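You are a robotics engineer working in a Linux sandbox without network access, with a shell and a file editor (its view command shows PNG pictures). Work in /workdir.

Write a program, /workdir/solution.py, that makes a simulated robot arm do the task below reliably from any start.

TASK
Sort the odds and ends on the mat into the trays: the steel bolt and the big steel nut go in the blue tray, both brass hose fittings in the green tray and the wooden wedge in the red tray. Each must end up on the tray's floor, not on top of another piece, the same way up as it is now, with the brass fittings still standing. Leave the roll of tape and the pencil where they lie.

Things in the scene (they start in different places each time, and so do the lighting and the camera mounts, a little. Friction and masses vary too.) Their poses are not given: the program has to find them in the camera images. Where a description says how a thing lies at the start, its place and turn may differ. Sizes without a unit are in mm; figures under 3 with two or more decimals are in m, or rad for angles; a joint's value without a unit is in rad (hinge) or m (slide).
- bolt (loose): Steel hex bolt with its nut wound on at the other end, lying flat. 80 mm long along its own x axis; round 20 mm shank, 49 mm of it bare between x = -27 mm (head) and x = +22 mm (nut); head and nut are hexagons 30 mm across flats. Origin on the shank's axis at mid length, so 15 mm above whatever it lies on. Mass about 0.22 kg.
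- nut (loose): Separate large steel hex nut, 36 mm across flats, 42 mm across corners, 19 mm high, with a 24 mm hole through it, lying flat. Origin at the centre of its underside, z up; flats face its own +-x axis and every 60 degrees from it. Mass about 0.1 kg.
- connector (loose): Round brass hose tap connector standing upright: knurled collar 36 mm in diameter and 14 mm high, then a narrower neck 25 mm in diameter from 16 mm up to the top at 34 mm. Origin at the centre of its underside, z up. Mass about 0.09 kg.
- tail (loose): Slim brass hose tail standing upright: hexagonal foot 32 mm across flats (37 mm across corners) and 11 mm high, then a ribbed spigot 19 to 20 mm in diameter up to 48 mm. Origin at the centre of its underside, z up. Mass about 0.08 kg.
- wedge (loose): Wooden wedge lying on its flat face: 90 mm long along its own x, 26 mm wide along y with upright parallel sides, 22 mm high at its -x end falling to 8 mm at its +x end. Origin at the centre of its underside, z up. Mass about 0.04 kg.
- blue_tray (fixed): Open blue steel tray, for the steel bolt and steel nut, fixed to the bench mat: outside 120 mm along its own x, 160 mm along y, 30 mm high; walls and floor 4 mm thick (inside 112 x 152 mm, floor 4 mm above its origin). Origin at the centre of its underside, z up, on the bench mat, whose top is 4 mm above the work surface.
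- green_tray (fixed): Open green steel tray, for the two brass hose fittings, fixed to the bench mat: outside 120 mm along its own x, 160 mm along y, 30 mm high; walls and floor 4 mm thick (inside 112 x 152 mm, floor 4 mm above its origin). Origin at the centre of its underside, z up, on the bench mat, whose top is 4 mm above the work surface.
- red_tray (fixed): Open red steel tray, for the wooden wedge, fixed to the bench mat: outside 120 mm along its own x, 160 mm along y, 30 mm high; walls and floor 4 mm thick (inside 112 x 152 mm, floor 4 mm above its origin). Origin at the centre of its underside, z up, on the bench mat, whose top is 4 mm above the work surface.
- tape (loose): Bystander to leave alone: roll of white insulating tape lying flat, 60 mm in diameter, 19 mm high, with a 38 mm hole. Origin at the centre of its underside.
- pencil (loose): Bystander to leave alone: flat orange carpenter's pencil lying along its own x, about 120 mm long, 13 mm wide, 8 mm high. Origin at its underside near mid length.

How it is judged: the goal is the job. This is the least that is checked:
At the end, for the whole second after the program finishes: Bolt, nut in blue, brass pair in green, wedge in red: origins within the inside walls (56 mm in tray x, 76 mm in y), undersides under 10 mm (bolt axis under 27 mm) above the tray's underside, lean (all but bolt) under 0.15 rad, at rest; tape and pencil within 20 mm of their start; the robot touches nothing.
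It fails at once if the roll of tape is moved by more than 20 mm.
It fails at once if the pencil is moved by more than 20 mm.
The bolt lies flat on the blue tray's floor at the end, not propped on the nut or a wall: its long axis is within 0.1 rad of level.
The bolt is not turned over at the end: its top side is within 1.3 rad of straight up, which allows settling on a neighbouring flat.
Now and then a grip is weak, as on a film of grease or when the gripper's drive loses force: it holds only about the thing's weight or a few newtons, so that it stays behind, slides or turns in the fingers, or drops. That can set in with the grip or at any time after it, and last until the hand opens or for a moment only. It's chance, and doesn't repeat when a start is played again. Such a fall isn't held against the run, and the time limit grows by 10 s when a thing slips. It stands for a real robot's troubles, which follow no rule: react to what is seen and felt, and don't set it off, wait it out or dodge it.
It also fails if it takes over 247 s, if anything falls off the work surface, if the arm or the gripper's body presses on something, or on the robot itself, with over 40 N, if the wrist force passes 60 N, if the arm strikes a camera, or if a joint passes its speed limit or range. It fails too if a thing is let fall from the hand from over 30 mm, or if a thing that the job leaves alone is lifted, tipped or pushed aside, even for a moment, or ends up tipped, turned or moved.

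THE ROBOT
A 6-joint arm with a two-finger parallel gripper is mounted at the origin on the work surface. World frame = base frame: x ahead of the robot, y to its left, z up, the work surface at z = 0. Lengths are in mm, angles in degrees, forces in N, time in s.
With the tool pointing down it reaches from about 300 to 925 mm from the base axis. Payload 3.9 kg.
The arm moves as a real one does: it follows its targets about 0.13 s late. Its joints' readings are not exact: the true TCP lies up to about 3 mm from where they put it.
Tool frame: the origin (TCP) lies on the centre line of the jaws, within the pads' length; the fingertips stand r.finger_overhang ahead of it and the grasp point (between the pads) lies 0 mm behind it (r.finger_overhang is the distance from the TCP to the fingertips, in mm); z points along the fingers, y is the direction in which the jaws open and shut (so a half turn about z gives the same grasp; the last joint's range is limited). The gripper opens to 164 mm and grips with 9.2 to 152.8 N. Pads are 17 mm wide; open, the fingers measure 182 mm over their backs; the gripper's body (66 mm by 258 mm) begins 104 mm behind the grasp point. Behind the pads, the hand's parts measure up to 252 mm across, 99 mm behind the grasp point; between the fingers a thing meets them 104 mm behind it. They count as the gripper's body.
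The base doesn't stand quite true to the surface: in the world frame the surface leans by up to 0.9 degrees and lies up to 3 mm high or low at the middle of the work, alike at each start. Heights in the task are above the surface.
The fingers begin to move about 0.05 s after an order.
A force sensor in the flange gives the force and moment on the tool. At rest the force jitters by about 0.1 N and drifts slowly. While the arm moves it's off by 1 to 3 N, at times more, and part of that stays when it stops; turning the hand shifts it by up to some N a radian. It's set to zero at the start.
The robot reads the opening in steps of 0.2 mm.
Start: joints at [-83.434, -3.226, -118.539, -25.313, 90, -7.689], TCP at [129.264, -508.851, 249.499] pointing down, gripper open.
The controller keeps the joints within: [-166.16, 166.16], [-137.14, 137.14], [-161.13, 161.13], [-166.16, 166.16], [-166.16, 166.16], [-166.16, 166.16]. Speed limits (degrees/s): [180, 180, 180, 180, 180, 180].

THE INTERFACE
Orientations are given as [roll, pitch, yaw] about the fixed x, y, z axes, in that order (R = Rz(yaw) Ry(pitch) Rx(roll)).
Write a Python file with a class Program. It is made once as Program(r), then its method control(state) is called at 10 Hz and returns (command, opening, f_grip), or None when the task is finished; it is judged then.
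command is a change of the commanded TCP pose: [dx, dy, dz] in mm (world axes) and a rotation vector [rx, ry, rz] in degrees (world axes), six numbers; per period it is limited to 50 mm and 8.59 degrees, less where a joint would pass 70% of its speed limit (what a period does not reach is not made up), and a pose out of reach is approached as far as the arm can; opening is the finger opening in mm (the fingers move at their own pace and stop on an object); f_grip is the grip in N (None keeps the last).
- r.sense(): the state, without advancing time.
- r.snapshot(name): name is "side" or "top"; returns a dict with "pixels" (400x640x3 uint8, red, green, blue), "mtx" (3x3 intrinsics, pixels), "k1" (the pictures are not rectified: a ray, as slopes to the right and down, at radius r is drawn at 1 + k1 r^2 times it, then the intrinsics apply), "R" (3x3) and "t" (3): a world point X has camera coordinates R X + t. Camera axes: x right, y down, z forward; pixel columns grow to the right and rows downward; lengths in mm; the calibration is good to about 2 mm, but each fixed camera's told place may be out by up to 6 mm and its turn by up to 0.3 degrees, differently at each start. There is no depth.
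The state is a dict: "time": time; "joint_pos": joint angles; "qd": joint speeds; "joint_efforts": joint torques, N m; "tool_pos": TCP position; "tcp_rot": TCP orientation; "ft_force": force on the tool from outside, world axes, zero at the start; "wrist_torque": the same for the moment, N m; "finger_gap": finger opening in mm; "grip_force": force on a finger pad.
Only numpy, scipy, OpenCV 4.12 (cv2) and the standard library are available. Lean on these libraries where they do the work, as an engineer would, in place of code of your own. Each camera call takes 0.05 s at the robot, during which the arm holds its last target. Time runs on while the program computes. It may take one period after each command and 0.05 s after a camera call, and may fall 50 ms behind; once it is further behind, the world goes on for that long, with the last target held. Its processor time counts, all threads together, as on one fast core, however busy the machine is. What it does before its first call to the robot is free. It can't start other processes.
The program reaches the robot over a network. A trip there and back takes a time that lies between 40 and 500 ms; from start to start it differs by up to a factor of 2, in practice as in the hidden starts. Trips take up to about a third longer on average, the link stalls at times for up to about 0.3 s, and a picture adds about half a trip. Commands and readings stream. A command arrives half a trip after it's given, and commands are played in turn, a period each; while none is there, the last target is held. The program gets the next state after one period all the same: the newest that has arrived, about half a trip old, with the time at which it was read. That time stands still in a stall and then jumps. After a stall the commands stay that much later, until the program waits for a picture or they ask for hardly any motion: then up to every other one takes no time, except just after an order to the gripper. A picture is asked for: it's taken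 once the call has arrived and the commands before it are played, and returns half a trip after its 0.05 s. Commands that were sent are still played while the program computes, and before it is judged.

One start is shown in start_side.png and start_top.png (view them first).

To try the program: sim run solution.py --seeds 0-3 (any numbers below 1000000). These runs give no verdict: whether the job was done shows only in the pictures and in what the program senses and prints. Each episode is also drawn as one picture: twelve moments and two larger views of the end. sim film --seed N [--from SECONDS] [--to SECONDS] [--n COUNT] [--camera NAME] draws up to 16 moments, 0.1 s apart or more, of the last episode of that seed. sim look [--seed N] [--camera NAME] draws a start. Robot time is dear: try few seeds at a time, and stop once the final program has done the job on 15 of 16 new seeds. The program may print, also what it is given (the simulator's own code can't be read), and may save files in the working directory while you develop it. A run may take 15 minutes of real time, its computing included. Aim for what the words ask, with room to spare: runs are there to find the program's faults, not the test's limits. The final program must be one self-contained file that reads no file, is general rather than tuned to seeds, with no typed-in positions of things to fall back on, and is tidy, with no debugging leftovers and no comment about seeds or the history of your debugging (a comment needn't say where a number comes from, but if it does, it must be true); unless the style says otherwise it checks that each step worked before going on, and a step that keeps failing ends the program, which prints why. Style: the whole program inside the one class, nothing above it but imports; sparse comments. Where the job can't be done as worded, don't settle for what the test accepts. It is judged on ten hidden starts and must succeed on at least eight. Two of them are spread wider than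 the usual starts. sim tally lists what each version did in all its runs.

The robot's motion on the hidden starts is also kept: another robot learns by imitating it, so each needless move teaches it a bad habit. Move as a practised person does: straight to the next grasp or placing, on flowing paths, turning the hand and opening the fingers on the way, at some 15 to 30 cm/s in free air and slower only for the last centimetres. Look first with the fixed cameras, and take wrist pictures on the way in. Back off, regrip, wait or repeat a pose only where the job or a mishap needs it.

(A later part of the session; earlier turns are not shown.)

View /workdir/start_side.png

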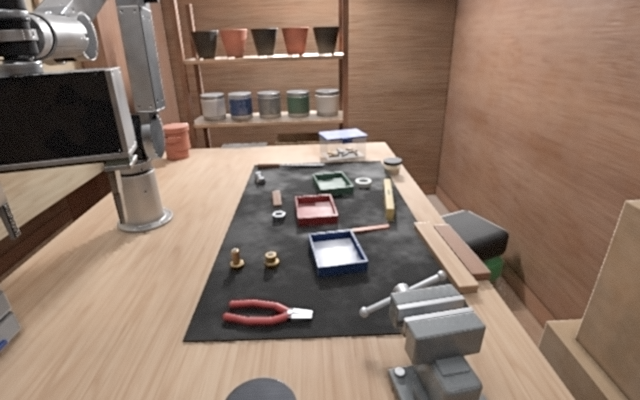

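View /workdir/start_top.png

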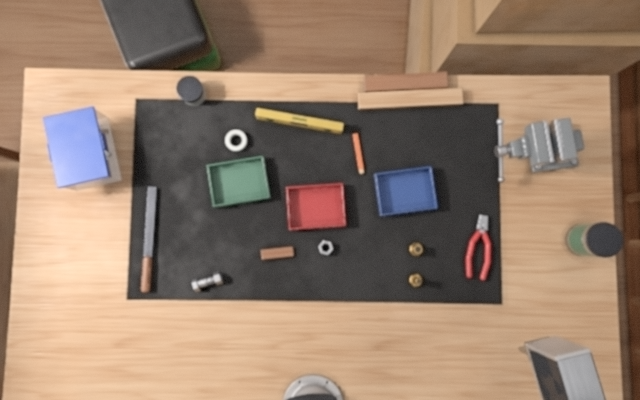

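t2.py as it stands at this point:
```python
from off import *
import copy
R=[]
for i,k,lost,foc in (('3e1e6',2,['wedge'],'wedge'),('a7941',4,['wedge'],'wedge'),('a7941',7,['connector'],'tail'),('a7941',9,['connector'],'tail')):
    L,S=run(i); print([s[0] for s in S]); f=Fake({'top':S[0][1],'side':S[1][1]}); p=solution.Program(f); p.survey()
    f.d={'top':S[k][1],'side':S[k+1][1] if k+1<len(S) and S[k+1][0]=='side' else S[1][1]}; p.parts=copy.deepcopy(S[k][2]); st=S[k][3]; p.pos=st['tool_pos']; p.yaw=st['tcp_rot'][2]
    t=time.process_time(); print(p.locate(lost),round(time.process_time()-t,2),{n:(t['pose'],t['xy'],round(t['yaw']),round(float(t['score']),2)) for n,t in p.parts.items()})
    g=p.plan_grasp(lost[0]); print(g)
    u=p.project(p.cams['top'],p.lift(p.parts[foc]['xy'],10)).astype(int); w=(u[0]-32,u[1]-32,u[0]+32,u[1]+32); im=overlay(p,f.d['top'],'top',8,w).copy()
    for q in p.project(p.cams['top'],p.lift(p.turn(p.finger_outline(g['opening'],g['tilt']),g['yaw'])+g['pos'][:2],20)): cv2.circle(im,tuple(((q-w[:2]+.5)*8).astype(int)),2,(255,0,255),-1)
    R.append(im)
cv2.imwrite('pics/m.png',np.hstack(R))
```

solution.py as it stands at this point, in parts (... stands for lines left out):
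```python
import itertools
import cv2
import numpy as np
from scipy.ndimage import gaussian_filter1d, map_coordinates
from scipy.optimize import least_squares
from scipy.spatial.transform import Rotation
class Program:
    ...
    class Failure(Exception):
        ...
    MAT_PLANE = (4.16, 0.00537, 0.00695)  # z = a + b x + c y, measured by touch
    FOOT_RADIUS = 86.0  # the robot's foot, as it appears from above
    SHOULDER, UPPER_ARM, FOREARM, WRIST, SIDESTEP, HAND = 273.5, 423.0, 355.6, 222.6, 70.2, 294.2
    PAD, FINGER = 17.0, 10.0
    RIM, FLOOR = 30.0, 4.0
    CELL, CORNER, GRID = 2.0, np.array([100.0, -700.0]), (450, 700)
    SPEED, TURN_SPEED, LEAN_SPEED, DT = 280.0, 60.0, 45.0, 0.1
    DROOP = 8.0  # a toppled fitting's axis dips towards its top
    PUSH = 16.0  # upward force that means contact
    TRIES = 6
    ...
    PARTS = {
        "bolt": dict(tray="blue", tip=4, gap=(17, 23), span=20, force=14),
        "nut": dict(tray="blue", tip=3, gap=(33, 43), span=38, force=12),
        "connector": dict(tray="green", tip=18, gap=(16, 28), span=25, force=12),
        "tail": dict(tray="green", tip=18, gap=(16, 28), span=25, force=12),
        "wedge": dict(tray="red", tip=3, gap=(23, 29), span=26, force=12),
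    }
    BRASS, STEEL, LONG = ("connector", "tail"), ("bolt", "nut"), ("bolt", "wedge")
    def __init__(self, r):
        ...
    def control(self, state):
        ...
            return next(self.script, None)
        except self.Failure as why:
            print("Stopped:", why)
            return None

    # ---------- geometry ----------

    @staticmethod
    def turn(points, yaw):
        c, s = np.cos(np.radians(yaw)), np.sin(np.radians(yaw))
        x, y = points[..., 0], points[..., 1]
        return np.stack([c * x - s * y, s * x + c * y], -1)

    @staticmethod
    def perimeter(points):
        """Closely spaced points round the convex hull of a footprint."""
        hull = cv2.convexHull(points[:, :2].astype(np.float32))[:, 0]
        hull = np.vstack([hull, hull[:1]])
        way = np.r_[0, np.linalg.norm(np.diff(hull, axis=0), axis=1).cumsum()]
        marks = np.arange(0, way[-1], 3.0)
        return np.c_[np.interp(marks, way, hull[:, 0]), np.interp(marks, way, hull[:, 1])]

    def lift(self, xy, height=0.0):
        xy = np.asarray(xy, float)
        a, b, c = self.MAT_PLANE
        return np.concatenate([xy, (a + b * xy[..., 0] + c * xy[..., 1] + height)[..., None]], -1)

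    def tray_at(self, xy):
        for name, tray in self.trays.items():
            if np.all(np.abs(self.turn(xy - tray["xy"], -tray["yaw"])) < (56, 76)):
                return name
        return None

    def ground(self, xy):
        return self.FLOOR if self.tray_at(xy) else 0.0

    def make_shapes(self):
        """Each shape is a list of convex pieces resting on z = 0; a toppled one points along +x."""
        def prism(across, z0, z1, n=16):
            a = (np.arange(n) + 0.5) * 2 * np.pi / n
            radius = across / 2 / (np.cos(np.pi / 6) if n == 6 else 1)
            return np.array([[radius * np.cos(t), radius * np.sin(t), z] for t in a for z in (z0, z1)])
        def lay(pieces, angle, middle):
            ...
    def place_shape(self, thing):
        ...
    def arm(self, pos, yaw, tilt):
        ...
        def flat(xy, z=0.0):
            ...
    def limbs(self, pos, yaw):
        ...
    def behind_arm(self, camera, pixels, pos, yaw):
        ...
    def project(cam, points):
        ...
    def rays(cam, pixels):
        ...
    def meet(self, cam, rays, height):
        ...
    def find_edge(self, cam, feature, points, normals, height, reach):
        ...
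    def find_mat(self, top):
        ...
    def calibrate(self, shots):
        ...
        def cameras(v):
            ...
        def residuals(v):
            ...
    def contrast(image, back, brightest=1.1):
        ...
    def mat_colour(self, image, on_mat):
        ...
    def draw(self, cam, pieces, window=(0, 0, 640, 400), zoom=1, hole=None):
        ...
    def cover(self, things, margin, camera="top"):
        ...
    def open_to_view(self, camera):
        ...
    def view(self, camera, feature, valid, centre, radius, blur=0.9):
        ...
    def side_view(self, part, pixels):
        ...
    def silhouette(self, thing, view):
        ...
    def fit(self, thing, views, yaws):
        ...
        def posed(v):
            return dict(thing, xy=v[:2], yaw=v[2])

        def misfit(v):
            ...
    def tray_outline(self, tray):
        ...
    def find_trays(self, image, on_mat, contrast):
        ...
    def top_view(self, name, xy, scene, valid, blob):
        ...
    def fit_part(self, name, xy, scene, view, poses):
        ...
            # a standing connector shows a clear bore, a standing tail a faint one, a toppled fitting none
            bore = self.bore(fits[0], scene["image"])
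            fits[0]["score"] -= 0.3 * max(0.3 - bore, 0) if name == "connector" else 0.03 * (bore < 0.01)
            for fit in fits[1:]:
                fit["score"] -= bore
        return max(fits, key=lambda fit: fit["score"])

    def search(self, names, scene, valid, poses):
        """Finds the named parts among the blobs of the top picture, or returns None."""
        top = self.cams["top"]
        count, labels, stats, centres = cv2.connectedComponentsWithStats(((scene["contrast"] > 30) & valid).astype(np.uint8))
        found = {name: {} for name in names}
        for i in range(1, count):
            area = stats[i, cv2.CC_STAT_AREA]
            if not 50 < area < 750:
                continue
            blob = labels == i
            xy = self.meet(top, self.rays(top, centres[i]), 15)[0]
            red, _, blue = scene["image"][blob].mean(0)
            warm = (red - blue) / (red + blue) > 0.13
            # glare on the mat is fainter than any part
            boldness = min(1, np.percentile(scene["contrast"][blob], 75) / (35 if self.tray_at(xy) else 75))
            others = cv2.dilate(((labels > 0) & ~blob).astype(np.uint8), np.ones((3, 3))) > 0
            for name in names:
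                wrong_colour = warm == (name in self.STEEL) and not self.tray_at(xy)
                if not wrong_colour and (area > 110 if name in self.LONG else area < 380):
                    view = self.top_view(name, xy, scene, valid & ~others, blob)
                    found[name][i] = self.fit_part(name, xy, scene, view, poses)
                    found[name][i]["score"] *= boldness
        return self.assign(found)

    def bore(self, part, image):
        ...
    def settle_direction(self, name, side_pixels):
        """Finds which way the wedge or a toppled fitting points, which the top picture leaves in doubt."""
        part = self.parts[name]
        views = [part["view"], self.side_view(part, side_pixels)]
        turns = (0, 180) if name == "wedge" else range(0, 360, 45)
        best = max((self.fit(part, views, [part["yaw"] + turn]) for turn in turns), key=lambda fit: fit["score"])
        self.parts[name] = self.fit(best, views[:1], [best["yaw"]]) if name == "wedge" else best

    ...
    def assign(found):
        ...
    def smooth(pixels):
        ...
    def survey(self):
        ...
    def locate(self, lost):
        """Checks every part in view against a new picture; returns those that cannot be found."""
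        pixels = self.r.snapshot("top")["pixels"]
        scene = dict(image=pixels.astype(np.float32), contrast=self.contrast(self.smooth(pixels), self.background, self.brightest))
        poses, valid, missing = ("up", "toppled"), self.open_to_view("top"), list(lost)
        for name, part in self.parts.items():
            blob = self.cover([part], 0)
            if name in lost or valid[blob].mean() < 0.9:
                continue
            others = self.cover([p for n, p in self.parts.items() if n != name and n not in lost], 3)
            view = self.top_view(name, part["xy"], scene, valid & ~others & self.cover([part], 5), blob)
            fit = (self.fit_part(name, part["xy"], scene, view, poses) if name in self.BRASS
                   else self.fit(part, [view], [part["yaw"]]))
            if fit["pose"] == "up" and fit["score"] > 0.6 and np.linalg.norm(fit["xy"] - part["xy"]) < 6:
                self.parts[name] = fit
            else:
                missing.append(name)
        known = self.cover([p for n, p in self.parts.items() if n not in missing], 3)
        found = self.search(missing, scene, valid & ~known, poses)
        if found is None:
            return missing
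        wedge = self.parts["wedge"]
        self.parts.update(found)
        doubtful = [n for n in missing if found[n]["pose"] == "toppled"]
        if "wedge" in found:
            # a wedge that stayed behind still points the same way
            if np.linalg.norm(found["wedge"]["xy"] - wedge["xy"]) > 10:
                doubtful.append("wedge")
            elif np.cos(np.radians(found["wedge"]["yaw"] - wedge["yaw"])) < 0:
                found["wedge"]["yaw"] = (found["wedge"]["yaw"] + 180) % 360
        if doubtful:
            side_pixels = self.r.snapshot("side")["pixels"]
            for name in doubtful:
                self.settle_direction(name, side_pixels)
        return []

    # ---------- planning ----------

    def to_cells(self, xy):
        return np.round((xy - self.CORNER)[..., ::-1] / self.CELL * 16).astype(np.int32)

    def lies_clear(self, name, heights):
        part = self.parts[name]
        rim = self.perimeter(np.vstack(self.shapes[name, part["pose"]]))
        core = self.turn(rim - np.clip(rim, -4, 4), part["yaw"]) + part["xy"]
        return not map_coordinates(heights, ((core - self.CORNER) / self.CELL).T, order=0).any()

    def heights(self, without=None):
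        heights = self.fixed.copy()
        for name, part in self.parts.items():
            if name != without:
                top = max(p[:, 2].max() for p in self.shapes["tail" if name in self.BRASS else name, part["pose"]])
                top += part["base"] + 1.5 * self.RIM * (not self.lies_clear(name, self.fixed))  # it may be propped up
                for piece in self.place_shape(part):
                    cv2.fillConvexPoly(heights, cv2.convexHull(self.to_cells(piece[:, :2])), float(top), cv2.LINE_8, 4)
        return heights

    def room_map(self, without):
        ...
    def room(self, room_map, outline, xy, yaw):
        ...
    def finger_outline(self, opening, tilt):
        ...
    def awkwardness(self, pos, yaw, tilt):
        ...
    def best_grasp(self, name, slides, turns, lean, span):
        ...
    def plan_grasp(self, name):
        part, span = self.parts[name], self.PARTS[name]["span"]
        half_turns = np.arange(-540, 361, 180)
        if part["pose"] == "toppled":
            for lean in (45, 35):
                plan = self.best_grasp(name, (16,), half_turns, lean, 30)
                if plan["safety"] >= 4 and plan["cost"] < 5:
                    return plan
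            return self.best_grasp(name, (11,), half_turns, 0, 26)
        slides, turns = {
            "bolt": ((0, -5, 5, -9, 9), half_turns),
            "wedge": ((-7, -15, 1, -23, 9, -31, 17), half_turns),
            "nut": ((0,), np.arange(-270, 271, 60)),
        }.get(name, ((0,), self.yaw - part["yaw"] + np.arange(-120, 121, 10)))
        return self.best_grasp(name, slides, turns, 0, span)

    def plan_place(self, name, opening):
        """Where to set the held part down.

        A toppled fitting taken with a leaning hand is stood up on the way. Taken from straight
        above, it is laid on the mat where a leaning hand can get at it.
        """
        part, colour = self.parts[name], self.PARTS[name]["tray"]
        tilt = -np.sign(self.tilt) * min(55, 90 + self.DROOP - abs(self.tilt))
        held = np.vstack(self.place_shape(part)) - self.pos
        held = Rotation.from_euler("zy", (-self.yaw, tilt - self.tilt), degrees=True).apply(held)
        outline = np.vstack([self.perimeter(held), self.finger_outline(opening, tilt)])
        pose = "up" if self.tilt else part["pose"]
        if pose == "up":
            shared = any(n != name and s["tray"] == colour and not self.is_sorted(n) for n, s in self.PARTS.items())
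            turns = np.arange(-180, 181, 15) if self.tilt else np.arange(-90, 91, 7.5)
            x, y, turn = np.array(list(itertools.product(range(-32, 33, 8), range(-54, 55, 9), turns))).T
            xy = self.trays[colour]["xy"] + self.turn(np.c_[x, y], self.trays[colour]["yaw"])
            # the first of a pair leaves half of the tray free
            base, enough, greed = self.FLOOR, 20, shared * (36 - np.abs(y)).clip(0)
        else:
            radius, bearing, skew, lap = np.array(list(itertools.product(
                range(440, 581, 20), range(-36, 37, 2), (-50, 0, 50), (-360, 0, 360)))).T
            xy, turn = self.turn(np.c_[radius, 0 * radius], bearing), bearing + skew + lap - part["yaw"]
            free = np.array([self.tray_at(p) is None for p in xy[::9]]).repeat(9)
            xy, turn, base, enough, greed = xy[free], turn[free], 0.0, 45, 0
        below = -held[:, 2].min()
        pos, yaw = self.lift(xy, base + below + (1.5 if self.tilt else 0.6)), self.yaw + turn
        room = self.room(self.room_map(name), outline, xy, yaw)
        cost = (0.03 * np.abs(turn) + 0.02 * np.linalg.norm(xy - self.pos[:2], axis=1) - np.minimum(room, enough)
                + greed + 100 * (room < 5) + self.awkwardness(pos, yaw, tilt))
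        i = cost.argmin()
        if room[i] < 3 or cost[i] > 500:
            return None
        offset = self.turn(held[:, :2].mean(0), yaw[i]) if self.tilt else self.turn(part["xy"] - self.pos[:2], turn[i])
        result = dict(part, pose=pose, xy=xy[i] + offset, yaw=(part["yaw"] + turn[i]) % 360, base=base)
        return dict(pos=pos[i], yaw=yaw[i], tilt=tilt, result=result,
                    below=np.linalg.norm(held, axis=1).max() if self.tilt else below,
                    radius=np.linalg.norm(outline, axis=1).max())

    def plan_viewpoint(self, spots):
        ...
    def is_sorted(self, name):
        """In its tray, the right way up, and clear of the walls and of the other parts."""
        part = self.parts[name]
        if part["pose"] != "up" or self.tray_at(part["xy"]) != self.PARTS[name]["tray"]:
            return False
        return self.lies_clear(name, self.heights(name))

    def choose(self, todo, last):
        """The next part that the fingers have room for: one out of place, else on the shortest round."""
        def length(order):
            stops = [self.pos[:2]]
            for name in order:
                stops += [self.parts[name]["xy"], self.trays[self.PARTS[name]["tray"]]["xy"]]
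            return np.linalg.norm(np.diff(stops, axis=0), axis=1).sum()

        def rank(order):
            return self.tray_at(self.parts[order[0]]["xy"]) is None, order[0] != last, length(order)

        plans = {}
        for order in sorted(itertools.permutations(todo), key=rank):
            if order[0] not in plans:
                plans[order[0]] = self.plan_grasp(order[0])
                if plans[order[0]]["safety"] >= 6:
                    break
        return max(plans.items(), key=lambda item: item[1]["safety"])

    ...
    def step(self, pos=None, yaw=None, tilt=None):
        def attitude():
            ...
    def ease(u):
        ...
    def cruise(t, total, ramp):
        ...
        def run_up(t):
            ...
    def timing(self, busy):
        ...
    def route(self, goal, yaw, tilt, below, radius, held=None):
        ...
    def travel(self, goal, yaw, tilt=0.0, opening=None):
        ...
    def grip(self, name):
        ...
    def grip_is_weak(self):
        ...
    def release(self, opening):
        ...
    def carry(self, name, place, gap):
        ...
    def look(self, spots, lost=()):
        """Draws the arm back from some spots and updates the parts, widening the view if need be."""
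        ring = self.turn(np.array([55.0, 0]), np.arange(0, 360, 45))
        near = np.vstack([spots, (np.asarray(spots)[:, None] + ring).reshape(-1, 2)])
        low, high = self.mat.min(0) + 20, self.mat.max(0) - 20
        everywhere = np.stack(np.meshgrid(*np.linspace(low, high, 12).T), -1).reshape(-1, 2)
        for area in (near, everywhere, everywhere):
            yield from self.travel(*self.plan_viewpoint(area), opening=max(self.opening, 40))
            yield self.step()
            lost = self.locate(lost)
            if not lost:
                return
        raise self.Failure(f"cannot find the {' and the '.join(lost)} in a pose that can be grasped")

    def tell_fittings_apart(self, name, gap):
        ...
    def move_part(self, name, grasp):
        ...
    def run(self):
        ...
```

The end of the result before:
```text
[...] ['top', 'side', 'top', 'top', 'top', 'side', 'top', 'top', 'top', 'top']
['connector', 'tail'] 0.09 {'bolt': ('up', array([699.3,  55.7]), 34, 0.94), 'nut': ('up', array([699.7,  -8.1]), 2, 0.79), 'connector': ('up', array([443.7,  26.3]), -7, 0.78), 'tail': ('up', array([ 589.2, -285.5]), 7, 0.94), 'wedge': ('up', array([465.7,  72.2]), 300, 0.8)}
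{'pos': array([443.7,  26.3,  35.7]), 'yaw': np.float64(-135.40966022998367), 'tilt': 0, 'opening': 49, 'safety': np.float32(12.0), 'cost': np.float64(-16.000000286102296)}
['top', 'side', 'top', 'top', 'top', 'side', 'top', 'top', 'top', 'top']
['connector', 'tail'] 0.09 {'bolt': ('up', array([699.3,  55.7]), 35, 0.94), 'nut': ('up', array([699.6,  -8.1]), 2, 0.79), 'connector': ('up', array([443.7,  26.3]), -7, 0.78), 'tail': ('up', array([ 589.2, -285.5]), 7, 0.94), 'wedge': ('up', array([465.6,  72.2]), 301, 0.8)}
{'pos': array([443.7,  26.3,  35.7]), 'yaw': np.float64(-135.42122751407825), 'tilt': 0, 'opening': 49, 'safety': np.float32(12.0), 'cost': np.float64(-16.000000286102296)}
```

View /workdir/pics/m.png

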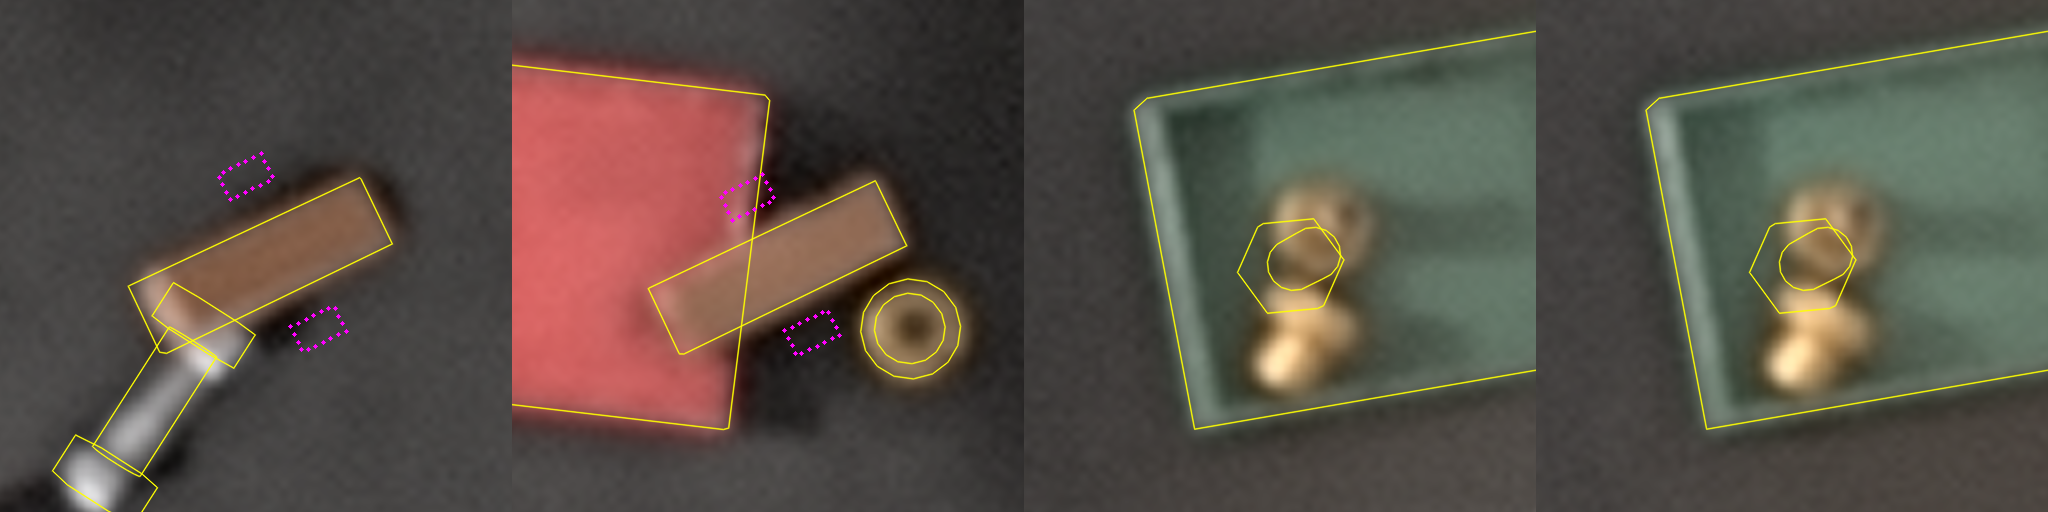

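```bash
cd /workdir; python3 - <<'E'
s=open('solution.py').read()
def sub(a,b):
    global s
    assert s.count(a)==1,a
    s=s.replace(a,b)
def between(a,b,new):
    global s
    i=s.index(a); j=s.index(b,i) if b else len(s); s=s[:i]+new+s[j:]
between("    def search(","            red, _, blue",'''    @staticmethod
    def halve_blobs(labels):
        """Cuts each large blob across its length, for parts that touch."""
        labels = labels.copy()
        for i in np.flatnonzero(np.bincount(labels.ravel())[1:] > 260) + 1:
            cells = np.argwhere(labels == i)
            spread = cells - cells.mean(0)
            half = cells[spread @ np.linalg.svd(spread, full_matrices=False)[2][0] > 0]
            labels[tuple(half.T)] = labels.max() + 1
        return labels

    def search(self, names, scene, valid, poses, touching=False):
        """Finds the named parts among the blobs of the top picture, or returns None."""
        top = self.cams["top"]
        labels = cv2.connectedComponents(((scene["contrast"] > 30) & valid).astype(np.uint8))[1]
        if touching:
            labels = self.halve_blobs(labels)
        found = {name: {} for name in names}
        for i, area in enumerate(np.bincount(labels.ravel())):
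            if not 50 < area < 750:
                continue
            blob = labels == i
            xy = self.meet(top, self.rays(top, np.argwhere(blob).mean(0)[::-1]), 15)[0]
''')
sub("found = self.search(missing, scene, valid & ~known, poses)\n","""found = self.search(missing, scene, valid & ~known, poses)
        if found is None and len(missing) > 1:
            found = self.search(missing, scene, valid & ~known, poses, touching=True)
""")
sub('''                self.settle_direction(name, side_pixels)
        return []''','''                self.settle_direction(name, side_pixels)
        for name, part in self.parts.items():
            part["propped"] = not self.lies_clear(name)
        return []''')
sub('''1.5 * self.RIM * (not self.lies_clear(name, self.fixed))  # it may be propped up''','''self.RIM * part.get("propped", False)''')
sub("def lies_clear(self, name, heights):","def lies_clear(self, name):")
sub("map_coordinates(heights, ((core","map_coordinates(self.heights(name), ((core")
between("        part = self.parts[name]\n        if part[\"pose\"] != \"up\"","    def choose",'''        part = self.parts[name]
        return part["pose"] == "up" and self.tray_at(part["xy"]) == self.PARTS[name]["tray"] and not part.get("propped")

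''')
sub("% 360, base=base)","% 360, base=base, propped=False)")
sub("for area in (near, everywhere, everywhere):","for area in (near, everywhere):")
sub('''        self.parts[name] = self.fit(best, views[:1], [best["yaw"]]) if name == "wedge" else best''','''        self.parts[name] = self.fit(best, views[:1], [best["yaw"]]) if name == "wedge" else best''')
sub('''        return dict(thing, xy=v[:2], yaw=v[2])''','''        return dict(thing, xy=v[:2], yaw=v[2] % 360)''')
sub('''            if fit["pose"] == "up" and fit["score"] > 0.6 and np.linalg.norm(fit["xy"] - part["xy"]) < 6:
''','''            if fit["pose"] == "up" and fit["score"] > 0.55 and np.linalg.norm(fit["xy"] - part["xy"]) < 6:
''')
sub('''    TRIES = 6
''','''    TRIES = 8
''')
sub('''"nut": ((0,), np.arange(-270, 271, 60)),''','''"nut": ((0,), np.arange(-510, 211, 60)),''')
open('solution.py','w').write(s)
E
python3 t2.py; cat solution.py
```

View /workdir/pics/m.png

```text
['top', 'side', 'top', 'side']
[] 0.09 {'bolt': ('up', array([435., 135.]), 148, 0.65), 'nut': ('up', array([475.5, -54.4]), 22, 0.83), 'connector': ('up', array([398.8, 352.6]), -4, 0.97), 'tail': ('up', array([ 424.2, -125.5]), 33, 0.96), 'wedge': ('up', array([484.5,  97.3]), 296, 0.84)}
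{'pos': array([488.4,  89.2,  21.4]), 'yaw': np.float64(-64.1461054593965), 'tilt': 0, 'opening': 50, 'safety': np.float32(12.0), 'cost': np.float64(-14.324275809272885)}
['top', 'side', 'top', 'top', 'top', 'side', 'top', 'top', 'top', 'top']
[] 0.1 {'bolt': ('up', array([324.7, 390. ]), 81, 0.83), 'nut': ('up', array([699.7,  -8.3]), 5, 0.79), 'connector': ('up', array([443.7,  26.3]), 353, 0.78), 'tail': ('up', array([ 589.2, -285.5]), 7, 0.94), 'wedge': ('up', array([465.2,  74.6]), 297, 0.8)}
{'pos': array([465.6,  73.7,  21.2]), 'yaw': np.float64(-63.07438180017948), 'tilt': 0, 'opening': 44, 'safety': np.float32(0.0), 'cost': np.float64(0.9832374717977062)}
['top', 'side', 'top', 'top', 'top', 'side', 'top', 'top', 'top', 'top']
[] 0.25 {'bolt': ('up', array([699.3,  55.7]), 34, 0.94), 'nut': ('up', array([699.7,  -8.1]), 2, 0.79), 'connector': ('toppled', array([ 559.3, -287.2]), 187, 0.44), 'tail': ('up', array([ 601.5, -295.1]), 358, 0.9), 'wedge': ('up', array([465.7,  72.2]), 300, 0.8)}
{'pos': array([ 548.3, -288.5,   23.1]), 'yaw': np.float64(-173.1797828320147), 'tilt': 0, 'opening': 50, 'safety': np.float32(0.0), 'cost': np.float64(0.9554024520406202)}
['top', 'side', 'top', 'top', 'top', 'side', 'top', 'top', 'top', 'top']
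[] 0.24 {'bolt': ('up', array([699.3,  55.7]), 35, 0.94), 'nut': ('up', array([699.6,  -8.1]), 2, 0.79), 'connector': ('toppled', array([ 558.9, -287.7]), 187, 0.44), 'tail': ('up', array([ 601.1, -295.2]), 356, 0.9), 'wedge': ('up', array([465.6,  72.2]), 301, 0.8)}
{'pos': array([ 548. , -289. ,   23.1]), 'yaw': np.float64(-173.25523766892806), 'tilt': 0, 'opening': 50, 'safety': np.float32(0.0), 'cost': np.float64(0.9566802030969959)}
import itertools

import cv2
import numpy as np
from scipy.ndimage import gaussian_filter1d, map_coordinates
from scipy.optimize import least_squares
from scipy.spatial.transform import Rotation


class Program:
    """Sorts five loose parts into three trays. Units: mm, degrees, N; heights are above the mat."""

    class Failure(Exception):
        pass

    MAT_PLANE = (4.16, 0.00537, 0.00695)  # z = a + b x + c y, measured by touch
    FOOT_RADIUS = 86.0  # the robot's foot, as it appears from above
    SHOULDER, UPPER_ARM, FOREARM, WRIST, SIDESTEP, HAND = 273.5, 423.0, 355.6, 222.6, 70.2, 294.2
    PAD, FINGER = 17.0, 10.0
    RIM, FLOOR = 30.0, 4.0
    CELL, CORNER, GRID = 2.0, np.array([100.0, -700.0]), (450, 700)
    SPEED, TURN_SPEED, LEAN_SPEED, DT = 280.0, 60.0, 45.0, 0.1
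    DROOP = 8.0  # a toppled fitting's axis dips towards its top
    PUSH = 16.0  # upward force that means contact
    TRIES = 8

    # tip: fingertip height at the grasp; gap: what the pads may meet; span: what they must pass
    PARTS = {
        "bolt": dict(tray="blue", tip=4, gap=(17, 23), span=20, force=14),
        "nut": dict(tray="blue", tip=3, gap=(33, 43), span=38, force=12),
        "connector": dict(tray="green", tip=18, gap=(16, 28), span=25, force=12),
        "tail": dict(tray="green", tip=18, gap=(16, 28), span=25, force=12),
        "wedge": dict(tray="red", tip=3, gap=(23, 29), span=26, force=12),
    }
    BRASS, STEEL, LONG = ("connector", "tail"), ("bolt", "nut"), ("bolt", "wedge")

    def __init__(self, r):
        cv2.setNumThreads(1)
        self.r = r
        self.shapes = self.make_shapes()
        self.state = r.sense()
        self.pos = np.array(self.state["tool_pos"], float)
        self.yaw, self.tilt = float(self.state["tcp_rot"][2]), 0.0
        self.opening, self.force = float(self.state["finger_gap"]), 12.0
        self.parts, self.trays = {}, {}
        self.script = self.run()

    def control(self, state):
        self.state = state
        try:
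            return next(self.script, None)
        except self.Failure as why:
            print("Stopped:", why)
            return None

    # ---------- geometry ----------

    @staticmethod
    def turn(points, yaw):
        c, s = np.cos(np.radians(yaw)), np.sin(np.radians(yaw))
        x, y = points[..., 0], points[..., 1]
        return np.stack([c * x - s * y, s * x + c * y], -1)

    @staticmethod
    def perimeter(points):
        """Closely spaced points round the convex hull of a footprint."""
        hull = cv2.convexHull(points[:, :2].astype(np.float32))[:, 0]
        hull = np.vstack([hull, hull[:1]])
        way = np.r_[0, np.linalg.norm(np.diff(hull, axis=0), axis=1).cumsum()]
        marks = np.arange(0, way[-1], 3.0)
        return np.c_[np.interp(marks, way, hull[:, 0]), np.interp(marks, way, hull[:, 1])]

    def lift(self, xy, height=0.0):
        xy = np.asarray(xy, float)
        a, b, c = self.MAT_PLANE
        return np.concatenate([xy, (a + b * xy[..., 0] + c * xy[..., 1] + height)[..., None]], -1)

    def tray_at(self, xy):
        for name, tray in self.trays.items():
            if np.all(np.abs(self.turn(xy - tray["xy"], -tray["yaw"])) < (56, 76)):
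                return name
        return None

    def ground(self, xy):
        return self.FLOOR if self.tray_at(xy) else 0.0

    def make_shapes(self):
        """Each shape is a list of convex pieces resting on z = 0; a toppled one points along +x."""
        def prism(across, z0, z1, n=16):
            a = (np.arange(n) + 0.5) * 2 * np.pi / n
            radius = across / 2 / (np.cos(np.pi / 6) if n == 6 else 1)
            return np.array([[radius * np.cos(t), radius * np.sin(t), z] for t in a for z in (z0, z1)])

        def lay(pieces, angle, middle):
            pieces = [Rotation.from_euler("y", angle, degrees=True).apply(p - (0, 0, middle)) for p in pieces]
            low = min(p[:, 2].min() for p in pieces)
            return [p - (0, 0, low) for p in pieces]

        connector = [prism(36, 0, 14), prism(25, 14, 34)]
        tail = [prism(32, 0, 11, 6), prism(19, 11, 48)]
        return {
            ("tray", "up"): [np.array(list(itertools.product((-60.0, 60), (-80, 80), (0, self.RIM))))],
            ("bolt", "up"): lay([prism(30, -40, -26, 6), prism(20, -26, 24), prism(30, 24, 39, 6)], 90, 0),
            ("nut", "up"): [prism(36, 0, 19, 6)],
            ("wedge", "up"): [np.array([(x, y, z) for x, h in ((-45.0, 22), (45, 8)) for y in (-13, 13) for z in (0, h)])],
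            ("connector", "up"): connector,
            ("connector", "toppled"): lay(connector, 90 + self.DROOP, 15),
            ("tail", "up"): tail,
            ("tail", "toppled"): lay(tail, 90 + self.DROOP, 20),
        }

    def place_shape(self, thing):
        base = self.lift(thing["xy"], thing["base"])[2]
        return [np.c_[self.turn(p, thing["yaw"]) + thing["xy"], p[:, 2] + base]
                for p in self.shapes[thing["name"], thing["pose"]]]

    def arm(self, pos, yaw, tilt):
        """The arm's joints for rows of tool poses, and whether each pose is safely within reach."""
        def flat(xy, z=0.0):
            return np.c_[xy, np.broadcast_to(z, len(xy))]

        yaw, lean = np.broadcast_to(yaw, len(pos)), np.radians(np.broadcast_to(tilt, len(pos)))
        heading = self.turn(np.array([1.0, 0]), yaw)
        back = flat(heading * np.sin(lean)[:, None], np.cos(lean))
        jaws = flat(self.turn(heading, 90))
        wrist = pos + self.HAND * back
        swing = np.degrees(np.arctan2(wrist[:, 1], wrist[:, 0])
                           - np.arcsin(np.minimum(1, self.SIDESTEP / np.hypot(*wrist[:, :2].T))))
        out = self.turn(np.array([1.0, 0]), swing)
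        link = np.cross(flat(self.turn(out, 90)), back)
        link /= np.linalg.norm(link, axis=1, keepdims=True)
        knuckle = wrist - self.WRIST * link
        ahead, rise = (knuckle[:, :2] * out).sum(1), knuckle[:, 2] - self.SHOULDER
        span = np.hypot(ahead, rise)
        fold = np.arccos(np.clip((self.UPPER_ARM ** 2 + span ** 2 - self.FOREARM ** 2) / (2 * self.UPPER_ARM * span), -1, 1))
        slope = np.arctan2(rise, ahead) + fold
        elbow = flat(out * (self.UPPER_ARM * np.cos(slope))[:, None], self.SHOULDER + self.UPPER_ARM * np.sin(slope))
        forearm = np.arctan2(knuckle[:, 2] - elbow[:, 2], ahead - self.UPPER_ARM * np.cos(slope))
        bend = np.degrees(np.arcsin(link[:, 2]) - forearm)
        twist = np.degrees(np.arctan2((link * jaws).sum(1), (link * np.cross(jaws, back)).sum(1)))
        twist += 360 * np.round((swing - yaw - twist) / 360)
        ok = ((span > 147) & (span < 750) & (ahead > 100) & (knuckle[:, 2] > 150)
              & (bend > -45) & (bend < 120) & (np.abs(twist) < 150))
        return dict(ok=ok, elbow=elbow, knuckle=knuckle, wrist=wrist, back=back, jaws=jaws)

    def limbs(self, pos, yaw):
        """Rods (end, end, radius) that enclose what the upright hand and its arm may hide."""
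        arm = self.arm(pos, yaw, 0.0)
        rods = [(arm["elbow"], arm["knuckle"], 115), (arm["knuckle"], arm["wrist"], 60), (arm["wrist"], pos, 48)]
        for height in (115, 170, 225):
            middle = pos + height * arm["back"]
            rods.append((middle - 112 * arm["jaws"], middle + 112 * arm["jaws"], 47))
        return rods

    def behind_arm(self, camera, pixels, pos, yaw):
        """For each hand pose (rows), which of the pixels (columns) the arm hides."""
        cam, hidden = self.cams[camera], False
        for a, b, radius in self.limbs(pos, yaw):
            size = radius * cam["mtx"][0, 0] / ((a + b) / 2 @ cam["R"][2] + cam["t"][2])
            a, b = self.project(cam, a)[:, None], self.project(cam, b)[:, None]
            along = np.clip(((pixels - a) * (b - a)).sum(-1) / (((b - a) ** 2).sum(-1) + 1e-6), 0, 1)
            hidden = hidden | (np.linalg.norm(pixels - a - along[..., None] * (b - a), axis=-1) < size[:, None])
        return hidden

    # ---------- cameras ----------

    @staticmethod
    def project(cam, points):
        p = points @ cam["R"].T + cam["t"]
        p = p[..., :2] / p[..., 2:]
        p = p * (1 + cam["k1"] * (p ** 2).sum(-1, keepdims=True))
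        return p * np.diag(cam["mtx"])[:2] + cam["mtx"][:2, 2]

    @staticmethod
    def rays(cam, pixels):
        pixels = np.asarray(pixels, float).reshape(-1, 1, 2)
        slopes = cv2.undistortPoints(pixels, cam["mtx"], np.array([cam["k1"], 0, 0, 0]))[:, 0]
        return np.c_[slopes, np.ones(len(slopes))]

    def meet(self, cam, rays, height):
        a, b, c = self.MAT_PLANE
        eye, way, normal = -cam["R"].T @ cam["t"], rays @ cam["R"], np.array([-b, -c, 1])
        return (eye + way * ((a + height - eye @ normal) / (way @ normal))[:, None])[:, :2]

    def find_edge(self, cam, feature, points, normals, height, reach):
        """Rays to the steepest rise of a feature along each normal, and the pixels per mm there."""
        steps = np.linspace(-reach, reach, 101)
        px = self.project(cam, self.lift(points[:, None] + steps[:, None] * normals[:, None], height))
        profile = map_coordinates(feature, [px[..., 1], px[..., 0]], order=1, cval=np.nan)
        slope = np.nan_to_num(gaussian_filter1d(profile, 3, axis=1, order=1))
        best, row = slope.argmax(1), np.arange(len(points))
        peak = slope[row, best]
        ok = (best > 8) & (best < 92) & (peak > 0.4 * np.percentile(peak, 75))
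        ok &= (slope[row, np.minimum(best + 2, 100)] > 0) & (slope[row, best - 2] > 0)
        if ok.sum() < 8:
            return np.zeros((0, 3)), np.zeros(0), np.zeros_like(ok)
        along = self.project(cam, self.lift(points + self.turn(normals, 90), height)) - px[:, 50]
        across = (px[:, 51] - px[:, 50]) / (steps[1] - steps[0])
        scale = np.abs(along[:, 0] * across[:, 1] - along[:, 1] * across[:, 0]) / np.linalg.norm(along, axis=1)
        return self.rays(cam, px[row, best][ok]), scale[ok], ok

    def find_mat(self, top):
        """Rough extent (x0, x1, y0, y1) of the largest dark grey area on the bench."""
        step = 5.0
        cells = np.stack(np.indices((160, 280)), -1) * step + self.CORNER
        px = self.project(top, self.lift(cells)).astype(np.float32)
        rgb = cv2.remap(top["pixels"], px, None, cv2.INTER_LINEAR, borderValue=(255, 255, 255))
        dark = cv2.threshold(rgb[..., 0].copy(), 0, 1, cv2.THRESH_BINARY_INV | cv2.THRESH_OTSU)[1]
        dark[rgb[..., 0] > 1.3 * rgb[..., 2] + 5] = 0  # wood in shadow
        _, labels, stats, _ = cv2.connectedComponentsWithStats(cv2.morphologyEx(dark, cv2.MORPH_OPEN, np.ones((3, 3))))
        mat = labels == 1 + stats[1:, cv2.CC_STAT_AREA].argmax()
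        extent = []
        for axis in (0, 1):
            count = mat.sum(1 - axis)
            extent += list(np.flatnonzero(count > 0.25 * count.max())[[0, -1]] * step + self.CORNER[axis])
        return np.array(extent)

    def calibrate(self, shots):
        """Corrects both camera poses: the robot's foot is at the origin, and both see the same mat."""
        box = self.find_mat(shots["top"])
        side = np.repeat(np.arange(4), 40)
        normals = np.array([[-1.0, 0], [1, 0], [0, -1], [0, 1]])[side]
        share = np.tile(np.linspace(0.04, 0.96, 40), 4)[:, None]
        points = box[::2] + share * (box[1::2] - box[::2])
        points[np.arange(160), side // 2] = box[side]
        edges = {}
        for name, reach in (("top", 25), ("side", 40)):
            red = cv2.GaussianBlur(shots[name]["pixels"][..., 0].astype(np.float32), (0, 0), 0.6)
            edges[name] = self.find_edge(shots[name], red, points, normals, 0, reach)
        rays, _, ok = edges["top"]
        outward = (self.meet(shots["top"], rays, 0) * normals[ok]).sum(1)
        for s in np.unique(side[ok]):  # things on the mat can only put an edge too far in
            box[s] = np.percentile(outward[side[ok] == s], 75) * normals[40 * s].sum()
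        rgb = shots["top"]["pixels"].astype(np.float32)
        warmth = cv2.GaussianBlur((rgb[..., 0] - rgb[..., 2]) / (rgb.sum(-1) + 30), (0, 0), 0.6)
        ring = self.turn(np.array([1.0, 0]), np.linspace(-70, 70, 40))
        foot, foot_scale, _ = self.find_edge(shots["top"], warmth, ring * self.FOOT_RADIUS, ring, -2, 25)

        def cameras(v):
            cams = {}
            for name, w in (("top", v[:6]), ("side", v[6:12])):
                shot = shots[name]
                rot = shot["R"] @ Rotation.from_rotvec(w[3:], degrees=True).as_matrix()
                cams[name] = dict(mtx=shot["mtx"], k1=shot["k1"], R=rot, t=-rot @ (w[:3] - shot["R"].T @ shot["t"]))
            return cams

        def residuals(v):
            cams = cameras(v)
            misses = [(np.linalg.norm(self.meet(cams["top"], foot, -2), axis=1) - self.FOOT_RADIUS) * foot_scale / 0.5]
            for name, (rays, scale, ok) in edges.items():
                s = side[ok]
                low = -4.0 * ((s == 2) & (name == "side"))  # the side camera sees the mat's near face
                xy = self.turn(self.meet(cams[name], rays, low), v[16])
< truncated lines 266-630 >
...ng):
        """Where to set the held part down.

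        A toppled fitting taken with a leaning hand is stood up on the way. Taken from straight
        above, it is laid on the mat where a leaning hand can get at it.
        """
        part, colour = self.parts[name], self.PARTS[name]["tray"]
        tilt = -np.sign(self.tilt) * min(55, 90 + self.DROOP - abs(self.tilt))
        held = np.vstack(self.place_shape(part)) - self.pos
        held = Rotation.from_euler("zy", (-self.yaw, tilt - self.tilt), degrees=True).apply(held)
        outline = np.vstack([self.perimeter(held), self.finger_outline(opening, tilt)])
        pose = "up" if self.tilt else part["pose"]
        if pose == "up":
            shared = any(n != name and s["tray"] == colour and not self.is_sorted(n) for n, s in self.PARTS.items())
            turns = np.arange(-180, 181, 15) if self.tilt else np.arange(-90, 91, 7.5)
            x, y, turn = np.array(list(itertools.product(range(-32, 33, 8), range(-54, 55, 9), turns))).T
            xy = self.trays[colour]["xy"] + self.turn(np.c_[x, y], self.trays[colour]["yaw"])
            # the first of a pair leaves half of the tray free
            base, enough, greed = self.FLOOR, 20, shared * (36 - np.abs(y)).clip(0)
        else:
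            radius, bearing, skew, lap = np.array(list(itertools.product(
                range(440, 581, 20), range(-36, 37, 2), (-50, 0, 50), (-360, 0, 360)))).T
            xy, turn = self.turn(np.c_[radius, 0 * radius], bearing), bearing + skew + lap - part["yaw"]
            free = np.array([self.tray_at(p) is None for p in xy[::9]]).repeat(9)
            xy, turn, base, enough, greed = xy[free], turn[free], 0.0, 45, 0
        below = -held[:, 2].min()
        pos, yaw = self.lift(xy, base + below + (1.5 if self.tilt else 0.6)), self.yaw + turn
        room = self.room(self.room_map(name), outline, xy, yaw)
        cost = (0.03 * np.abs(turn) + 0.02 * np.linalg.norm(xy - self.pos[:2], axis=1) - np.minimum(room, enough)
                + greed + 100 * (room < 5) + self.awkwardness(pos, yaw, tilt))
        i = cost.argmin()
        if room[i] < 3 or cost[i] > 500:
            return None
        offset = self.turn(held[:, :2].mean(0), yaw[i]) if self.tilt else self.turn(part["xy"] - self.pos[:2], turn[i])
        result = dict(part, pose=pose, xy=xy[i] + offset, yaw=(part["yaw"] + turn[i]) % 360, base=base, propped=False)
        return dict(pos=pos[i], yaw=yaw[i], tilt=tilt, result=result,
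                    below=np.linalg.norm(held, axis=1).max() if self.tilt else below,
                    radius=np.linalg.norm(outline, axis=1).max())

    def plan_viewpoint(self, spots):
        """The nearest pose from which the arm hides none of some spots on the mat."""
        x, y, turn = np.array(list(itertools.product(range(120, 721, 40), range(-400, 401, 40), (0, -35, 35, -70, 70)))).T
        pos, yaw = self.lift(np.c_[x, y], 100), self.yaw + turn
        usable = self.arm(pos, yaw, 0.0)["ok"] & (np.hypot(x, y) > 380)
        pos, yaw = pos[usable], yaw[usable]
        cost = np.linalg.norm(pos - self.pos, axis=1) + 2 * np.abs(yaw - self.yaw)
        for camera, weight in (("top", 20000), ("side", 300)):
            cost += weight * self.behind_arm(camera, self.project(self.cams[camera], self.lift(spots, 20)), pos, yaw).mean(1)
        return pos[cost.argmin()], yaw[cost.argmin()]

    def is_sorted(self, name):
        """In its tray, the right way up, and clear of the walls and of the other parts."""
        part = self.parts[name]
        return part["pose"] == "up" and self.tray_at(part["xy"]) == self.PARTS[name]["tray"] and not part.get("propped")

    def choose(self, todo, last):
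        """The next part that the fingers have room for: one out of place, else on the shortest round."""
        def length(order):
            stops = [self.pos[:2]]
            for name in order:
                stops += [self.parts[name]["xy"], self.trays[self.PARTS[name]["tray"]]["xy"]]
            return np.linalg.norm(np.diff(stops, axis=0), axis=1).sum()

        def rank(order):
            return self.tray_at(self.parts[order[0]]["xy"]) is None, order[0] != last, length(order)

        plans = {}
        for order in sorted(itertools.permutations(todo), key=rank):
            if order[0] not in plans:
                plans[order[0]] = self.plan_grasp(order[0])
                if plans[order[0]]["safety"] >= 6:
                    break
        return max(plans.items(), key=lambda item: item[1]["safety"])

    # ---------- moving ----------

    def step(self, pos=None, yaw=None, tilt=None):
        def attitude():
            return Rotation.from_euler("ZY", (self.yaw, self.tilt), degrees=True)

        before, start = attitude(), self.pos
        if pos is not None:
            self.pos, self.yaw, self.tilt = pos, yaw, tilt
        spin = (attitude() * before.inv()).as_rotvec(degrees=True)
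        return np.r_[self.pos - start, spin], self.opening, self.force

    @staticmethod
    def ease(u):
        u = np.clip(u, 0, 1)
        return u ** 3 * (10 - 15 * u + 6 * u * u)

    @staticmethod
    def cruise(t, total, ramp):
        """Share of the way done at time t, at a steady speed between two smooth ramps."""
        def run_up(t):
            u = np.clip(t / ramp, 0, 1)
            return ramp * (u - np.sin(np.pi * u) / np.pi) / 2 + np.maximum(t - ramp, 0)

        return (run_up(t) - run_up(t - total + ramp)) / (total - ramp)

    def timing(self, busy):
        """Total and ramp time of a move that would take `busy` seconds at full speed."""
        ramp = min(0.6, np.sqrt(0.6 * max(busy, 1e-3)))
        return max(busy, ramp) + ramp, ramp

    def route(self, goal, yaw, tilt, below, radius, held=None):
        """Poses for one arch: up, across and down, blended wherever the load is clear of everything."""
        start = self.pos
        share = np.linspace(0, 1, 60)
        line = start[:2] + share[:, None] * (goal[:2] - start[:2])
        reach = np.linalg.norm(line, axis=1)
        bulge = max(0.0, min(400, reach[0], reach[-1]) - reach.min())  # the elbow folds no tighter
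        line += line / reach[:, None] * (4 * share * (1 - share) * bulge)[:, None]
        swept = np.zeros(self.GRID, np.uint8)
        cv2.polylines(swept, [self.to_cells(line)], False, 1, int(2 * (radius + 6) / self.CELL), cv2.LINE_8, 4)
        tallest = max(self.RIM, self.heights(held)[swept > 0].max(initial=0))
        ends = np.array([start[2], goal[2]])
        clear = self.lift([start[:2], goal[:2]], tallest + below + 5)[:, 2]
        level = np.maximum(ends, clear + 12)
        rise, fall = level - ends
        t_up, t_down = np.sqrt([rise + 1e-3, fall + 1e-3]) * ((0.12, 0.13) if held else 0.1)

        length = np.hypot(np.linalg.norm(np.diff(line, axis=0), axis=1).sum(), level[1] - level[0])
        across = self.timing(max(length / self.SPEED, abs(yaw - self.yaw) / self.TURN_SPEED))
        # a leaning hand is straightened before it swings across, and leans again on arrival
        straighten, lean = (self.timing(abs(angle) / self.LEAN_SPEED) for angle in (self.tilt, tilt))
        u = np.linspace(0, 1, 101)
        creep = np.interp(2.0, self.cruise(u * across[0], *across) * (length + 10), u * across[0])
        t_free = np.interp(clear[0] - ends[0], self.ease(u) * rise, u * t_up) if rise else 0.0
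        t_sink = np.interp(level[1] - clear[1], self.ease(u) * fall, u * t_down) if fall else 0.0
        first = max(0.0, t_free - creep)
        second = first + (straighten[0] - straighten[1]) * bool(self.tilt)
        third = second + across[0] - across[1]
        arrival = max(second + across[0], third + lean[0])
        descend = max(0.0, arrival - creep - t_sink)
        total = max(t_up, arrival, descend + t_down)

        t = np.linspace(0, total, int(np.ceil(total / self.DT)) + 1)[1:]
        s = self.cruise(t - second, *across)
        z = ends[0] + rise * self.ease(t / t_up) + s * (level[1] - level[0]) - fall * self.ease((t - descend) / t_down)
        xyz = np.c_[np.interp(s, share, line[:, 0]), np.interp(s, share, line[:, 1]), z]
        tilts = self.tilt * (1 - self.cruise(t - first, *straighten)) + tilt * self.cruise(t - third, *lean)
        tilts[-1] = tilt
        return list(zip(xyz, self.yaw + s * (yaw - self.yaw), tilts, t >= t_free))

    def travel(self, goal, yaw, tilt=0.0, opening=None):
        """Moves the empty hand; returns False if it met something on the way down."""
        opening = opening or self.opening
        radius = min(max(opening, self.opening), 70) / 2 + self.FINGER + 3
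        for pos, way, lean, free in self.route(goal, yaw, tilt, self.r.finger_overhang + 3 * bool(tilt or self.tilt), radius):
            if free:
                self.opening = opening
            sinking = pos[2] < self.pos[2] - 0.1
            yield self.step(pos, way, lean)
            if sinking and self.state["ft_force"][2] > self.PUSH:
                return False
        yield self.step()
        return True

    def grip(self, name):
        """Shuts the fingers; returns their gap once they have stopped on something, else None."""
        was, self.opening, self.force = self.opening, 0.0, self.PARTS[name]["force"]
        last, seen_open, steady = self.state, False, 0
        for _ in range(20):
            yield self.step()
            now, gap = self.state, self.state["finger_gap"]
            seen_open |= last["finger_gap"] > was - 4
            if seen_open and now["time"] > last["time"] and gap < was - 4:
                if gap < 8:
                    break
                steady = steady + 1 if abs(gap - last["finger_gap"]) < 0.5 else 0
                if steady >= (3 if self.grip_is_weak() else 1):
                    return gap
            last = now
        return None

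    def grip_is_weak(self):
        return self.state["grip_force"] < 0.7 * self.force

    def release(self, opening):
        """Opens the fingers; the readings, being late, tell meanwhile whether the set-down was clean."""
        self.opening, clean = opening, True
        for _ in range(3):
            yield self.step()
            clean &= self.state["finger_gap"] > 10 and self.state["ft_force"][2] < self.PUSH
        return clean

    def carry(self, name, place, gap):
        """Takes the held part to its place; returns how that went and where the part was last felt."""
        start, felt = self.pos, self.pos[:2]
        for pos, yaw, tilt, _ in self.route(place["pos"], place["yaw"], place["tilt"], place["below"], place["radius"], name):
            if self.grip_is_weak() and np.linalg.norm(self.pos - start) < 12.5:
                for back in self.pos + self.ease(np.linspace(0.25, 1, 4))[:, None] * (start - self.pos):
                    yield self.step(back, self.yaw, self.tilt)
                return "weak", [felt]
            pace = pos - self.pos
            yield self.step(pos, yaw, tilt)
            if self.state["finger_gap"] < gap - 8:
                spots = [felt, self.state["tool_pos"][:2]]
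                for share in (0.6, 0.25):
                    yield self.step(self.pos + share * np.r_[pace[:2], abs(pace[2])], self.yaw, self.tilt)
                return "lost", spots
            felt = self.state["tool_pos"][:2]
        yield self.step()
        return "placed", [self.pos[:2]]

    def look(self, spots, lost=()):
        """Draws the arm back from some spots and updates the parts, widening the view if need be."""
        ring = self.turn(np.array([55.0, 0]), np.arange(0, 360, 45))
        near = np.vstack([spots, (np.asarray(spots)[:, None] + ring).reshape(-1, 2)])
        low, high = self.mat.min(0) + 20, self.mat.max(0) - 20
        everywhere = np.stack(np.meshgrid(*np.linspace(low, high, 12).T), -1).reshape(-1, 2)
        for area in (near, everywhere):
            yield from self.travel(*self.plan_viewpoint(area), opening=max(self.opening, 40))
            yield self.step()
            lost = self.locate(lost)
            if not lost:
                return
        raise self.Failure(f"cannot find the {' and the '.join(lost)} in a pose that can be grasped")

    def tell_fittings_apart(self, name, gap):
        """The finger gap tells the held fitting's name more surely than the pictures do."""
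        actual = "tail" if gap < 22 else "connector"
        if actual != name:
            self.parts[name], self.parts[actual] = dict(self.parts[actual], name=name), dict(self.parts[name], name=actual)
        return actual

    def move_part(self, name, grasp):
        """One pick and place; after a mishap it finds the part again and returns."""
        narrowest, widest = self.PARTS[name]["gap"]
        spots = [self.parts[name]["xy"]]
        arrived = yield from self.travel(grasp["pos"], grasp["yaw"], grasp["tilt"], grasp["opening"])
        for _ in range(3 if arrived else 0):
            gap = yield from self.grip(name)
            if gap is None or not narrowest < gap < widest:
                print(f"The fingers did not close on the {name} as expected")
                yield from self.release(grasp["opening"])
                break
            if name in self.BRASS:
                name = self.tell_fittings_apart(name, gap)
            self.pos = np.array(self.state["tool_pos"], float)
            place = self.plan_place(name, gap + 14)
            if place is None:
                yield from self.release(grasp["opening"])
                yield from self.travel(self.pos + (0, 0, 60), self.yaw, self.tilt)
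                raise self.Failure(f"there is no room to set the {name} down")
            outcome, spots = yield from self.carry(name, place, gap)
            if outcome == "lost":
                print(f"The {name} slipped from the fingers")
                break
            if outcome == "placed":
                clean = yield from self.release(gap + 14)
                self.parts[name] = place["result"]
                if clean and place["result"]["pose"] == "up":
                    return
                break
            print(f"The grip on the {name} is weak; gripping again")
            yield from self.release(grasp["opening"])
        yield from self.look(spots, [name])

    def run(self):
        self.survey()
        tries, name = dict.fromkeys(self.PARTS, 0), None
        while todo := [n for n in self.PARTS if not self.is_sorted(n)]:
            name, grasp = self.choose(todo, name)
            if grasp["safety"] < 2:
                raise self.Failure(f"the fingers cannot get at the {' or the '.join(todo)}")
            tries[name] += 1
            if tries[name] > self.TRIES:
                raise self.Failure(f"the {name} is still not in its tray after {self.TRIES} tries")
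            yield from self.move_part(name, grasp)
            if all(map(self.is_sorted, self.PARTS)):
                yield from self.look([part["xy"] for part in self.parts.values()])
        print("All five parts are in their trays")
```

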